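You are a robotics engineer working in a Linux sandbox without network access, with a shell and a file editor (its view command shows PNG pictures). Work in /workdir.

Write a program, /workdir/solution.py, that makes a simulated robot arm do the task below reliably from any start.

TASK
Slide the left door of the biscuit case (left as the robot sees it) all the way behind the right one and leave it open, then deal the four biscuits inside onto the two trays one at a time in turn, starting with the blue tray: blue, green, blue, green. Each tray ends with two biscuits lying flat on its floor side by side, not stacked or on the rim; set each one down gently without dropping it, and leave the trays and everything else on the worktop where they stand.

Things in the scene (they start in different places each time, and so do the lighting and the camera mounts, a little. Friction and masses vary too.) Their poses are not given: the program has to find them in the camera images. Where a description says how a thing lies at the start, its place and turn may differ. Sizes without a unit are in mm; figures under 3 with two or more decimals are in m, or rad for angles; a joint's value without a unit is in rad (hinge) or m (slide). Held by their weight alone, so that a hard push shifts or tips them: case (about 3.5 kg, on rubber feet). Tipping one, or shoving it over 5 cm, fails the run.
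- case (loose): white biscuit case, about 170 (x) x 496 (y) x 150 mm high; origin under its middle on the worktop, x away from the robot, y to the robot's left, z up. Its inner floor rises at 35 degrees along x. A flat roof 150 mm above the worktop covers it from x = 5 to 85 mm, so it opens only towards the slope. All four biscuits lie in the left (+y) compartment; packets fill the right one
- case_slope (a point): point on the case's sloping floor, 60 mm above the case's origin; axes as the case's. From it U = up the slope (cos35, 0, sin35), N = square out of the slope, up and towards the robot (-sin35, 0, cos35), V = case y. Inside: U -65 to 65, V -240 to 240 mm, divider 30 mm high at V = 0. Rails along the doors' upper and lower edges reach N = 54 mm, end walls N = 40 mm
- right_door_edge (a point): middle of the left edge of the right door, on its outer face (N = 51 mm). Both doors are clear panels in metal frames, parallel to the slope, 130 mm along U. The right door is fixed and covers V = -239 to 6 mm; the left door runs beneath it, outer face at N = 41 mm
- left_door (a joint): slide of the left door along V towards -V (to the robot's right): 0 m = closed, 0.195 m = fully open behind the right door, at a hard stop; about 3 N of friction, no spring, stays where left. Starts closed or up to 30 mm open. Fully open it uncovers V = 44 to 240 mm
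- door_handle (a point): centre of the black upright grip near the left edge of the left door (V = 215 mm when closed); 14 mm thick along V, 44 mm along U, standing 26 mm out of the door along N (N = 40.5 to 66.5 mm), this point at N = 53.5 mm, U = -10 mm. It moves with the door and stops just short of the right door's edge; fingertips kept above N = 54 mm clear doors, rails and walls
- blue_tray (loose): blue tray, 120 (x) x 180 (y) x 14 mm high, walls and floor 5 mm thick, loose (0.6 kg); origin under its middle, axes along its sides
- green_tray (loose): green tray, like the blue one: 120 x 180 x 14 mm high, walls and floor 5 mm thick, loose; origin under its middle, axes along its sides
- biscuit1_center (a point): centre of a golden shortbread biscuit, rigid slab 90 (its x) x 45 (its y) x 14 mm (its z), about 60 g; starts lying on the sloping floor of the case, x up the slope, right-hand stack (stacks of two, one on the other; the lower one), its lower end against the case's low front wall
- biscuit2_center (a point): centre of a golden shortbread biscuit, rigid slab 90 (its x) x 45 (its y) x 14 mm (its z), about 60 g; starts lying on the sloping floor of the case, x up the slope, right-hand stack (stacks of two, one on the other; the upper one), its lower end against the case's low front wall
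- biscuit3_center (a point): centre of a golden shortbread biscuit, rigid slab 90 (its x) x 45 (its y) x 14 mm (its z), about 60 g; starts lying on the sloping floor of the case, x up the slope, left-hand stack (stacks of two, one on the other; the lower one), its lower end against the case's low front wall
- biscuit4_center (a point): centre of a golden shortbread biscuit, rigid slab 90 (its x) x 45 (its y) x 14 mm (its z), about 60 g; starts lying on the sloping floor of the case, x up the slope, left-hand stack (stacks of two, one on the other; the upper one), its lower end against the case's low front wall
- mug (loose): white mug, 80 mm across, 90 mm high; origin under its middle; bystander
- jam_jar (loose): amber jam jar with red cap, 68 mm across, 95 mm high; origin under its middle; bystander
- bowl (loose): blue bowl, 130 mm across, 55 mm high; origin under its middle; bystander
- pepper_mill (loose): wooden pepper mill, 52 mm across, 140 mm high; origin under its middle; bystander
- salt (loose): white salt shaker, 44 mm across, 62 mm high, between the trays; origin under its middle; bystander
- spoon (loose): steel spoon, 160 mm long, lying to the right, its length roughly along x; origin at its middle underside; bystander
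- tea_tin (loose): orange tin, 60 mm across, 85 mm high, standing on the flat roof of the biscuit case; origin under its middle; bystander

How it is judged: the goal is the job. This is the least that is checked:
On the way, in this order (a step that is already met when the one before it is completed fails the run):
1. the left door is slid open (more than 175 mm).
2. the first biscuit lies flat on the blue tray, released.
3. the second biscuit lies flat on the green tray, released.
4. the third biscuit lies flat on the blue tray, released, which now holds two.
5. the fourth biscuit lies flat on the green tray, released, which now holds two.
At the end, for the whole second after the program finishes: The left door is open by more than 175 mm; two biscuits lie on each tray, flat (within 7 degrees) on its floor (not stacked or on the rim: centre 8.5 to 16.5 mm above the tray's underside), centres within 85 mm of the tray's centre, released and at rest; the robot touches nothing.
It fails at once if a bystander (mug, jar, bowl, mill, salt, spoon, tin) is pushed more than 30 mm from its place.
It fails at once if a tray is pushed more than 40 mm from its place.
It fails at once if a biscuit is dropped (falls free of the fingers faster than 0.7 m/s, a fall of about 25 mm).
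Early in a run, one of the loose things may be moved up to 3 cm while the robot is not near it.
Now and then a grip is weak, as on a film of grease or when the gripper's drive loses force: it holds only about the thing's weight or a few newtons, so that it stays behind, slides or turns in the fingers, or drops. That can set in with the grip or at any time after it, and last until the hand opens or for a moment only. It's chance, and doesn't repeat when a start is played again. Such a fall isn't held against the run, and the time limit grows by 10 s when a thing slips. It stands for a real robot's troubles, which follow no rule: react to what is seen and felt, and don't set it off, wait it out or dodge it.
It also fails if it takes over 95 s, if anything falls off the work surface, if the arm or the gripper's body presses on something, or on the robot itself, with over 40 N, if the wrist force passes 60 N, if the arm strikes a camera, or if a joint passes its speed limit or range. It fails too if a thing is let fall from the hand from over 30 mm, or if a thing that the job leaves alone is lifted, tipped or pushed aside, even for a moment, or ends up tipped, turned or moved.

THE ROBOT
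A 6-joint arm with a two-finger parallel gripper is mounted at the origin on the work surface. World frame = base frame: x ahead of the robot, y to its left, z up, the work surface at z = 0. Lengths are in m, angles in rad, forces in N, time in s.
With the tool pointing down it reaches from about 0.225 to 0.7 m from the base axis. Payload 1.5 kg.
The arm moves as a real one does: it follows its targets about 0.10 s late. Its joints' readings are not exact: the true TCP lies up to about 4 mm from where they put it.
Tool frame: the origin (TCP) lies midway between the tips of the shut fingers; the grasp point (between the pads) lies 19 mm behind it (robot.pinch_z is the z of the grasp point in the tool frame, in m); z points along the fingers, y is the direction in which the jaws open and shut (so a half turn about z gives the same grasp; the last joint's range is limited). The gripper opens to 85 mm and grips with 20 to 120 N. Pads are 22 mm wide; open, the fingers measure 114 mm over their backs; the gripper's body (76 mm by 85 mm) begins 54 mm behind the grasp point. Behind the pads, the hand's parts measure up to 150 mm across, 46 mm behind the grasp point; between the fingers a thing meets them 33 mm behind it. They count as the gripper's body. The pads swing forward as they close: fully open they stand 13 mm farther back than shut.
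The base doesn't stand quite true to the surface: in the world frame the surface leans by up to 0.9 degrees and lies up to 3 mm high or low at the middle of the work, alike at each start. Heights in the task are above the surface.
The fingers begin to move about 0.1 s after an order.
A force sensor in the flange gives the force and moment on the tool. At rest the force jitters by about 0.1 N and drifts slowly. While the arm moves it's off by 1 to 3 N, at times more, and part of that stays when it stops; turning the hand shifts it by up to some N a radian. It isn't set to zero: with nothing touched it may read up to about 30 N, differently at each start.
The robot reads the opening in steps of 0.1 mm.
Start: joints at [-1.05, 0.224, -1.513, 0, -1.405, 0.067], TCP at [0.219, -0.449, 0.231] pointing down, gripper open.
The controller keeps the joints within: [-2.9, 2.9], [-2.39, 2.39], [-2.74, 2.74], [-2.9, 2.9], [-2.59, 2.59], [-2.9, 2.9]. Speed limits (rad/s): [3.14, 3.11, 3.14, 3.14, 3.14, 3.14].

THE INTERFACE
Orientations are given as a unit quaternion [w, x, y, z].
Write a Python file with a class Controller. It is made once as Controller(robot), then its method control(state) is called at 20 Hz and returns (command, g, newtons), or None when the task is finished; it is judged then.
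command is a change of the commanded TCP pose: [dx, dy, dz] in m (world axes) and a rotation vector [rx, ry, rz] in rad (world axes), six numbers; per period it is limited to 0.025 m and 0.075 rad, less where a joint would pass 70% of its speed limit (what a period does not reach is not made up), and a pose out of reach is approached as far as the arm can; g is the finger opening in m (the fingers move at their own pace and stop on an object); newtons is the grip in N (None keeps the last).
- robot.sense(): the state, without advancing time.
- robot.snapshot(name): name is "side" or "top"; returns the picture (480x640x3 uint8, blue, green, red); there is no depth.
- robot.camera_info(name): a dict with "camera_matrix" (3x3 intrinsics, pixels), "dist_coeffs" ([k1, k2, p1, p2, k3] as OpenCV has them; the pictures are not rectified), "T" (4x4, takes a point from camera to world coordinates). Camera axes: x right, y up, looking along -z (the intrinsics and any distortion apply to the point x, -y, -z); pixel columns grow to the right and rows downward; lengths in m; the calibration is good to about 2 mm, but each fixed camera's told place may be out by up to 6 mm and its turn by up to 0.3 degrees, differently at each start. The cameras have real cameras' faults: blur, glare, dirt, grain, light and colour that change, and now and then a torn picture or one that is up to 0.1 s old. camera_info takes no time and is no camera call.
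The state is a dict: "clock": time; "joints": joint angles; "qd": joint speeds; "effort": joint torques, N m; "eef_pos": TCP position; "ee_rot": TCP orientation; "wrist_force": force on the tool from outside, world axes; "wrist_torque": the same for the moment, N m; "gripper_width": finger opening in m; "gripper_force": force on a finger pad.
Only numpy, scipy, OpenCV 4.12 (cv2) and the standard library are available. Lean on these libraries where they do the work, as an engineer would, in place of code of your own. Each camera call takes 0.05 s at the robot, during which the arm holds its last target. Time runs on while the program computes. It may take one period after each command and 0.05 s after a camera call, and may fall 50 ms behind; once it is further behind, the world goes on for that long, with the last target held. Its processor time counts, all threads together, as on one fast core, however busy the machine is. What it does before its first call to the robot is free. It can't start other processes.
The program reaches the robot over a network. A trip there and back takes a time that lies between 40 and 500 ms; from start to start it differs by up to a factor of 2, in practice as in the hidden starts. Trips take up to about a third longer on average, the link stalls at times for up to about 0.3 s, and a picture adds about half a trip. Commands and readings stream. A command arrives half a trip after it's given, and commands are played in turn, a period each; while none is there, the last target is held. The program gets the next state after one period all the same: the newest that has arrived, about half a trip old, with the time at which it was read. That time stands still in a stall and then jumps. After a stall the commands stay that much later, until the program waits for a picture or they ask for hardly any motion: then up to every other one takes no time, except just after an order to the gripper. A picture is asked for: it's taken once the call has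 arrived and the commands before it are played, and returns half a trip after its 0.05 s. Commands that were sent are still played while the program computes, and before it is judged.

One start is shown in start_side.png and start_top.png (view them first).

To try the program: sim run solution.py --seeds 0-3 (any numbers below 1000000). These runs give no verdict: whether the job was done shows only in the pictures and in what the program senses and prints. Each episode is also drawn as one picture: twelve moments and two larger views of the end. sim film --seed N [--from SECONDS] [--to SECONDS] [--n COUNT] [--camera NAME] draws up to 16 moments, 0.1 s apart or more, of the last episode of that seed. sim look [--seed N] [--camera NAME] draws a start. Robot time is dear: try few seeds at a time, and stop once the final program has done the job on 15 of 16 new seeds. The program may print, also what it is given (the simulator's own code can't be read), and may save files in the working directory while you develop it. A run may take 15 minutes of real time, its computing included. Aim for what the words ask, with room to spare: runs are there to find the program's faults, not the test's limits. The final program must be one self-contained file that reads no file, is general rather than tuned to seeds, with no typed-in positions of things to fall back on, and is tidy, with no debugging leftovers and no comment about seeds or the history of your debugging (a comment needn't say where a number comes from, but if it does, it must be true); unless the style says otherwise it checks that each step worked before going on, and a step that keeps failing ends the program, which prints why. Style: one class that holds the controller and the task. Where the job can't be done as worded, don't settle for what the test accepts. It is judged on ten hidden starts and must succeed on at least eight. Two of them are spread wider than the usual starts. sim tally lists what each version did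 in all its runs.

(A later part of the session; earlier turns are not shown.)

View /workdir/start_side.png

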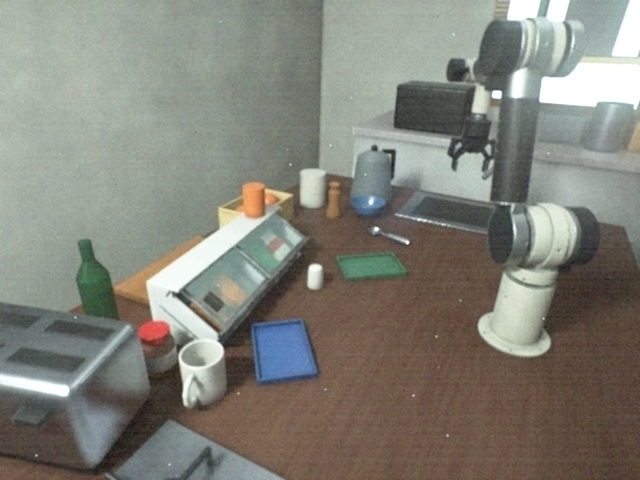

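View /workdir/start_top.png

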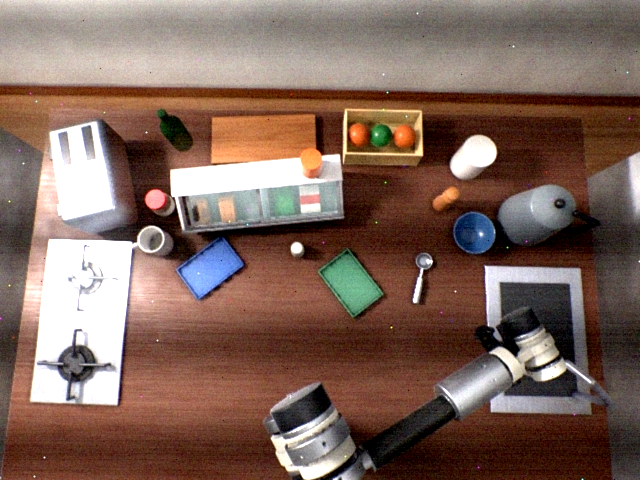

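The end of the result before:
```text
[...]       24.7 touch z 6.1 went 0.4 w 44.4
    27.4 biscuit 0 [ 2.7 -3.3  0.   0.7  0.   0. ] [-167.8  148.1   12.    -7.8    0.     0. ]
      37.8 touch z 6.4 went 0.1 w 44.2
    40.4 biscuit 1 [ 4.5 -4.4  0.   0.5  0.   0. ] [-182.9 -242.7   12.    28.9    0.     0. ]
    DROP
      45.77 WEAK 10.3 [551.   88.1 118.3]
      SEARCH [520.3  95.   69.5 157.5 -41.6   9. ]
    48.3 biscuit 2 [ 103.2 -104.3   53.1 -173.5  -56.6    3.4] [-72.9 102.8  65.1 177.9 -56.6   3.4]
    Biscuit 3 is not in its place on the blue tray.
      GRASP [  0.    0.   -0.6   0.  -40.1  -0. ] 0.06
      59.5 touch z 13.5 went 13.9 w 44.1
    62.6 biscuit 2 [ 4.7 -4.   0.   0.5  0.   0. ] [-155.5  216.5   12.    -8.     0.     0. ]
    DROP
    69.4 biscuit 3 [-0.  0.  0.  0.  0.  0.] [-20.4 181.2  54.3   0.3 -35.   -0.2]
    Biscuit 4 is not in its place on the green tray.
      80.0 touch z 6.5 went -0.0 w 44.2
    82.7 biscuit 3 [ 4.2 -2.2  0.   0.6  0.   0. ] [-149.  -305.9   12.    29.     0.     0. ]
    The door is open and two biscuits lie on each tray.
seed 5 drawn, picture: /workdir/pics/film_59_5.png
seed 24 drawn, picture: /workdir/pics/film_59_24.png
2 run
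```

```bash
cd /workdir; sim run solution.py --seeds 100-107 | cut -c1-170 | grep -v printed
```

```text
seed 100: ran (69.97 s, 1.38 s of it while the program computed)
  peaks (forces smoothed over 0.04 s; joint_speed as a share of its limit): {'wrist_N': 28.71, 'joint_speed': 0.5}
    The door is open and two biscuits lie on each tray.
seed 101: ran (72.43 s, 1.53 s of it while the program computed)
  peaks (forces smoothed over 0.04 s; joint_speed as a share of its limit): {'wrist_N': 31.34, 'joint_speed': 0.4}
    The door is open and two biscuits lie on each tray.
seed 102: ran (66.67 s, 2.28 s of it while the program computed)
  peaks (forces smoothed over 0.04 s; joint_speed as a share of its limit): {'wrist_N': 24.67, 'joint_speed': 0.44}
    The door is open and two biscuits lie on each tray.
seed 103: ran (78.3 s, 1.46 s of it while the program computed)
  peaks (forces smoothed over 0.04 s; joint_speed as a share of its limit): {'wrist_N': 32.39, 'joint_speed': 0.36}
    The door is open and two biscuits lie on each tray.
seed 104: ran (70.48 s, 1.48 s of it while the program computed)
  peaks (forces smoothed over 0.04 s; joint_speed as a share of its limit): {'wrist_N': 35.18, 'joint_speed': 0.5}
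    The door is open and two biscuits lie on each tray.
seed 105: ran (70.09 s, 1.25 s of it while the program computed)
  peaks (forces smoothed over 0.04 s; joint_speed as a share of its limit): {'wrist_N': 29.77, 'joint_speed': 0.51}
    The door is open and two biscuits lie on each tray.
seed 106: ran (68.0 s, 1.56 s of it while the program computed)
  peaks (forces smoothed over 0.04 s; joint_speed as a share of its limit): {'wrist_N': 23.46, 'joint_speed': 0.42}
    The door is open and two biscuits lie on each tray.
seed 107: ran (70.85 s, 1.38 s of it while the program computed)
  peaks (forces smoothed over 0.04 s; joint_speed as a share of its limit): {'wrist_N': 28.64, 'joint_speed': 0.5}
    The door is open and two biscuits lie on each tray.
seed 100 drawn, picture: /workdir/pics/film_67_100.png
seed 101 drawn, picture: /workdir/pics/film_67_101.png
seed 102 drawn, picture: /workdir/pics/film_67_102.png
seed 103 drawn, picture: /workdir/pics/film_67_103.png
seed 104 drawn, picture: /workdir/pics/film_67_104.png
seed 105 drawn, picture: /workdir/pics/film_67_105.png
seed 106 drawn, picture: /workdir/pics/film_67_106.png
seed 107 drawn, picture: /workdir/pics/film_67_107.png
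8 run
```

```bash
cd /workdir; sim run solution.py --seeds 108-115 | cut -c1-170 | grep -v -E "printed|drawn"; python3 - <<'E'
import cv2,glob,numpy as np
ims=[cv2.resize(cv2.imread(sorted(glob.glob(f'pics/film_*_{s}.png'))[-1])[800:1030,130:450],None,fx=1.5,fy=1.5,interpolation=cv2.INTER_CUBIC) for s in range(100,116)]
cv2.imwrite('o.png',np.vstack([np.hstack(ims[i:i+4]) for i in range(0,16,4)]))
E
sim tally | tail -8
```

View /workdir/o.png

```text
seed 108: ran (67.29 s, 1.69 s of it while the program computed)
  peaks (forces smoothed over 0.04 s; joint_speed as a share of its limit): {'wrist_N': 23.98, 'joint_speed': 0.46}
    The door is open and two biscuits lie on each tray.
seed 109: ran (68.4 s, 1.6 s of it while the program computed)
  peaks (forces smoothed over 0.04 s; joint_speed as a share of its limit): {'wrist_N': 26.97, 'joint_speed': 0.5}
    The door is open and two biscuits lie on each tray.
seed 110: ran (78.57 s, 1.76 s of it while the program computed)
  peaks (forces smoothed over 0.04 s; joint_speed as a share of its limit): {'wrist_N': 34.09, 'joint_speed': 0.5}
    Biscuit 3 is not in its place on the blue tray.
    The door is open and two biscuits lie on each tray.
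seed 111: ran (68.33 s, 1.43 s of it while the program computed)
  peaks (forces smoothed over 0.04 s; joint_speed as a share of its limit): {'wrist_N': 27.65, 'joint_speed': 0.5}
    The door is open and two biscuits lie on each tray.
seed 112: ran (77.18 s, 1.68 s of it while the program computed)
  peaks (forces smoothed over 0.04 s; joint_speed as a share of its limit): {'wrist_N': 22.72, 'joint_speed': 0.51}
    Biscuit 2 is not in its place on the green tray.
    The door is open and two biscuits lie on each tray.
seed 113: ran (69.48 s, 1.38 s of it while the program computed)
  peaks (forces smoothed over 0.04 s; joint_speed as a share of its limit): {'wrist_N': 27.49, 'joint_speed': 0.51}
    The door is open and two biscuits lie on each tray.
seed 114: ran (77.38 s, 1.61 s of it while the program computed)
  peaks (forces smoothed over 0.04 s; joint_speed as a share of its limit): {'wrist_N': 27.81, 'joint_speed': 0.47}
    Biscuit 4 is not in its place on the green tray.
    The door is open and two biscuits lie on each tray.
seed 115: ran (71.08 s, 1.4 s of it while the program computed)
  peaks (forces smoothed over 0.04 s; joint_speed as a share of its limit): {'wrist_N': 27.87, 'joint_speed': 0.49}
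    The door is open and two biscuits lie on each tray.
8 run
version 9, dev.py: 4 runs, on seeds 1,4,7,9; peak wrist force 31 N, highest fall 2 mm, largest shift of a thing to be left alone 0 mm
version 10, dev.py: 8 runs, on seeds 20-27; peak wrist force 34 N, highest fall 0 mm, largest shift of a thing to be left alone 0 mm
version 11, dev.py: 1 runs, on seeds 22; peak wrist force 32 N, highest fall 97 mm, largest shift of a thing to be left alone 0 mm
version 12, dev.py: 4 runs, on seeds 9,11,22,24; peak wrist force 31 N, highest fall 63 mm, largest shift of a thing to be left alone 3 mm
version 13, dev.py: 4 runs, on seeds 5,8-9,22; peak wrist force 52 N, highest fall 61 mm, largest shift of a thing to be left alone 16 mm
version 14, dev.py: 2 runs, on seeds 5,24; peak wrist force 29 N, highest fall 23 mm, largest shift of a thing to be left alone 0 mm
version 15, dev.py: 2 runs, on seeds 5,24; peak wrist force 29 N, highest fall 26 mm, largest shift of a thing to be left alone 0 mm
version 16, solution.py as it stands: 16 runs, on seeds 100-115; peak wrist force 35 N, highest fall 2 mm, largest shift of a thing to be left alone 0 mm
```

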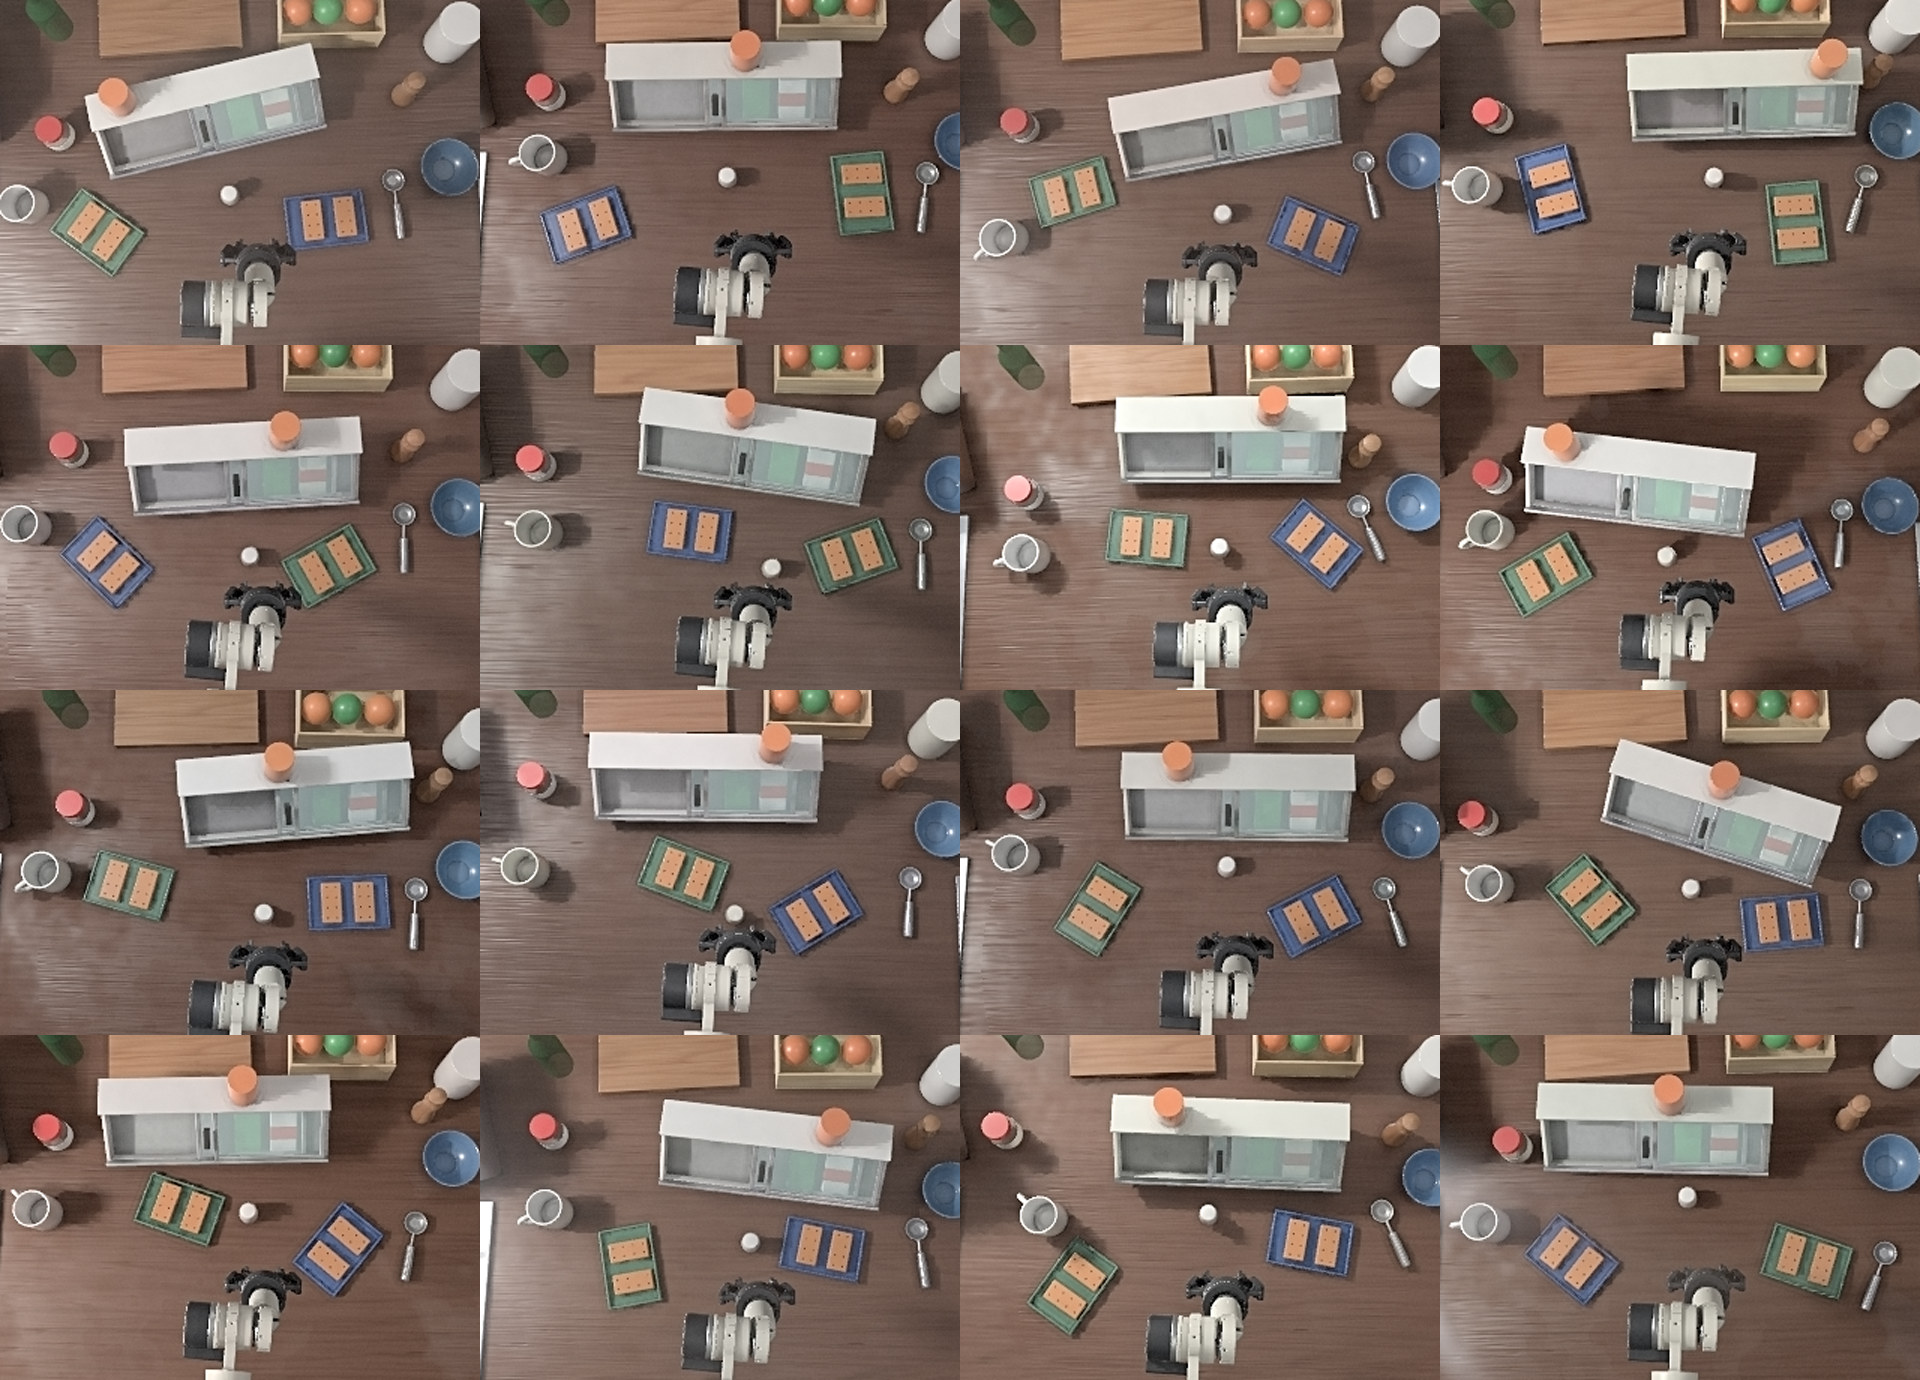

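```bash
cd /workdir; a=$(sim film --seed 110 --from 43 --to 58 --n 8 --camera side| awk '{print $2}'); b=$(sim film --seed 112 --from 31 --to 45 --n 8 --camera side| awk '{print $2}'); c=$(sim film --seed 114 --from 57 --to 71 --n 8 --camera side| awk '{print $2}'); python3 -c "
import cv2,numpy as np
cv2.imwrite('o.png',np.vstack([cv2.imread(f) for f in '$a $b $c'.split()]))"; grep -n -i -E "seed|debug|print|open\(|^class " solution.py; sed -n '/def pick/,$p' solution.py
```

View /workdir/o.png

```text
74:class Controller:
114:            print(f"Stopped at {self.now.clock:.1f} s: {why}")
854:            print(f"Biscuit {index + 1} is not in its place on the {colour} tray.")
867:        print("The door is open and two biscuits lie on each tray.")
    def pick(self, index, margin):
        """Lift a biscuit whose height is known to `margin`; return the tool's pose on it, or None."""
        grasp, self.opening = self.plan_grasp(index)
        biscuit, down = self.biscuits[index], grasp[:3, 2]
        creep = BISCUIT[2] - self.tip_setback(self.opening) + margin
        yield from self.move(grasp @ self.pose(-0.085 * Z))
        yield from self.arrive(grasp @ self.pose(-creep * Z), 0.15)
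        if (yield from self.touch(down, creep, threshold=5.5, pace=0.0005, lead=0.0025)) is not None:
            yield from self.move(self.target @ self.pose(-0.004 * Z))   # the pads swing forward
        yield from self.set_fingers(0.0)
        grip = np.linalg.inv(biscuit) @ self.target
        self.last_held = self.target[:3, 3].copy()
        if self.holding():
            x, _, z = self.apply(np.linalg.inv(self.case) @ biscuit, self.biscuit_corners).T
            under_rail = x.max() - CASE_FRONT
            if z.min() < 0.015 and under_rail > 0:
                yield from self.move(self.displaced(self.target, 0.011 * Z), 0.1)
                yield from self.move(self.displaced(self.target, -under_rail * self.case[:3, 0]), 0.1)
            yield from self.move(self.displaced(self.target, 0.02 * Z), 0.1)
        else:
            yield from self.set_fingers(RELEASE_OPENING)
        yield from self.move(self.target @ self.pose(-0.074 * Z), 0.15)
        return grip if self.holding() else None

    def on_tray(self, index, colour, wall_gap=-0.002):
        """A biscuit's corners in a tray's frame if it lies flat on that tray's floor, else None."""
        corners = self.apply(np.linalg.inv(self.trays[colour]) @ self.biscuits[index], self.biscuit_corners)
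        flat = corners[:, 2].max() < TRAY_WALL - TRAY[2] / 2 + BISCUIT[2] + 0.003
        return corners if flat and (abs(corners[:, :2]) < TRAY_INSIDE - wall_gap).all() else None

    @staticmethod
    def room_beside(corners):
        """The middle and the length of the longer free stretch of a tray beside a biscuit."""
        low, high = max((-TRAY_INSIDE[1], corners[:, 1].min()), (corners[:, 1].max(), TRAY_INSIDE[1]),
                        key=np.ptp)
        return (low + high) / 2, high - low

    def free_place(self, index, colour):
        """The pose for a biscuit on a tray: in one half, or amid the room that the first one leaves."""
        y = 0.42 * TRAY_INSIDE[1]
        if index >= 2:
            first = self.on_tray(index - 2, colour)
            if first is None:
                raise RuntimeError(f"the first biscuit no longer lies flat on the {colour} tray")
            y, _ = self.room_beside(first)
        return self.outward(self.trays[colour] @ self.pose((0, y, TRAY_WALL + (BISCUIT[2] - TRAY[2]) / 2)))

    def set_down(self, goal):
        """Carry the held biscuit to a tool pose, and let go once it bears on something."""
        creep = BISCUIT[2] + 0.002
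        yield from self.move(self.displaced(goal, 0.115 * Z))
        if not self.holding():
            return
        yield from self.arrive(self.displaced(goal, creep * Z), 0.25)
        if self.holding():
            if (yield from self.touch(-Z, creep - 0.001, threshold=5.0, pace=0.0006, lead=0.0028)) is None:
                yield from self.touch(-Z, 0.006, threshold=3.5, pace=0.0002, lead=0.0014)
            yield from self.set_fingers(RELEASE_OPENING)
            yield from self.move(self.displaced(self.target, 0.018 * Z), 0.08)
        yield from self.move(self.displaced(goal, 0.115 * Z), 0.3)

    def deal(self, index, colour):
        """Bring one biscuit to its tray, picking it up again if it slips or lies badly."""
        before, home = dict(self.pictures), self.biscuits[index]
        for attempt in range(4):
            guess = self.biscuits[index]
            grip = yield from self.pick(index, 0.008 if attempt else 0.003)
            if grip is not None:
                guess = self.free_place(index, colour)
                yield from self.set_down(guess @ grip)
            source = self.biscuits[index][:3, 3]
            for around in (self.last_held, source, (source + guess[:3, 3]) / 2):
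                yield from self.stand_back()
                found = self.find_biscuit(index, before, home, guess, around)
                yield
                if found is not None:
                    break
            else:
                raise RuntimeError(f"biscuit {index + 1} cannot be seen any more")
            self.biscuits[index] = found
            # One that seems to touch a wall may be resting on the rim, so it is laid again.
            corners = self.on_tray(index, colour, wall_gap=0.002)
            if corners is not None and (index >= 2 or self.room_beside(corners)[1] > ROOM_TO_LAY):
                return
            print(f"Biscuit {index + 1} is not in its place on the {colour} tray.")
        raise RuntimeError(f"biscuit {index + 1} could not be laid on the {colour} tray")

    def run(self):
        self.survey()
        yield
        yield from self.open_door()
        if not self.find_stacks():
            self.look(frames=3)
            if not self.find_stacks():
                raise RuntimeError("two stacks of biscuits cannot be made out in the case")
        for index, colour in enumerate(DEAL_ORDER):
            yield from self.deal(index, colour)
        print("The door is open and two biscuits lie on each tray.")
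```

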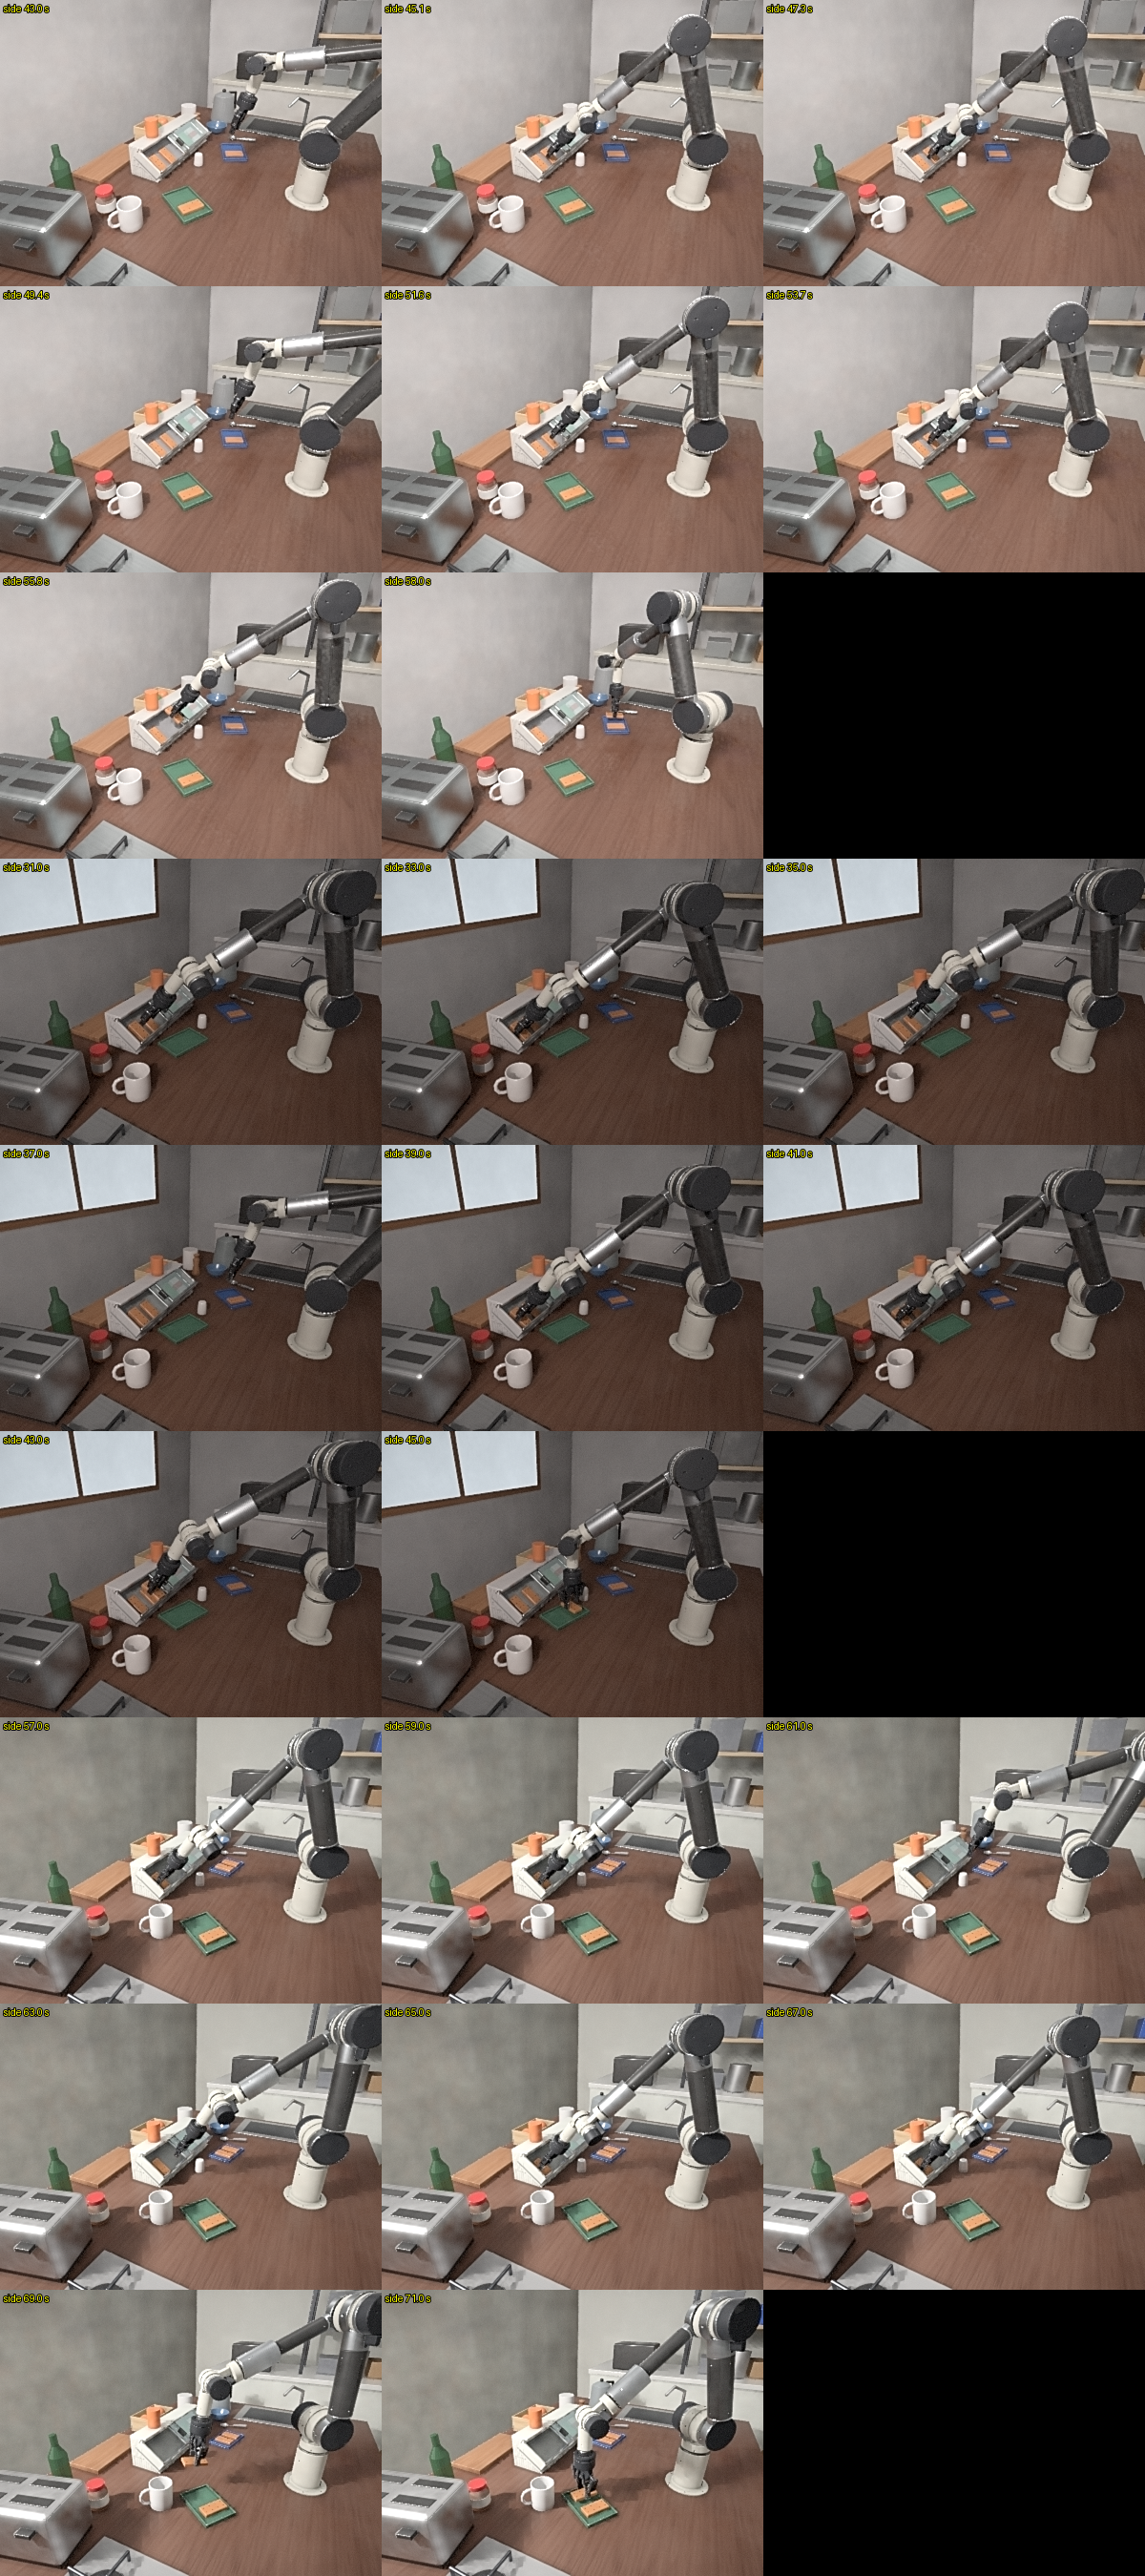

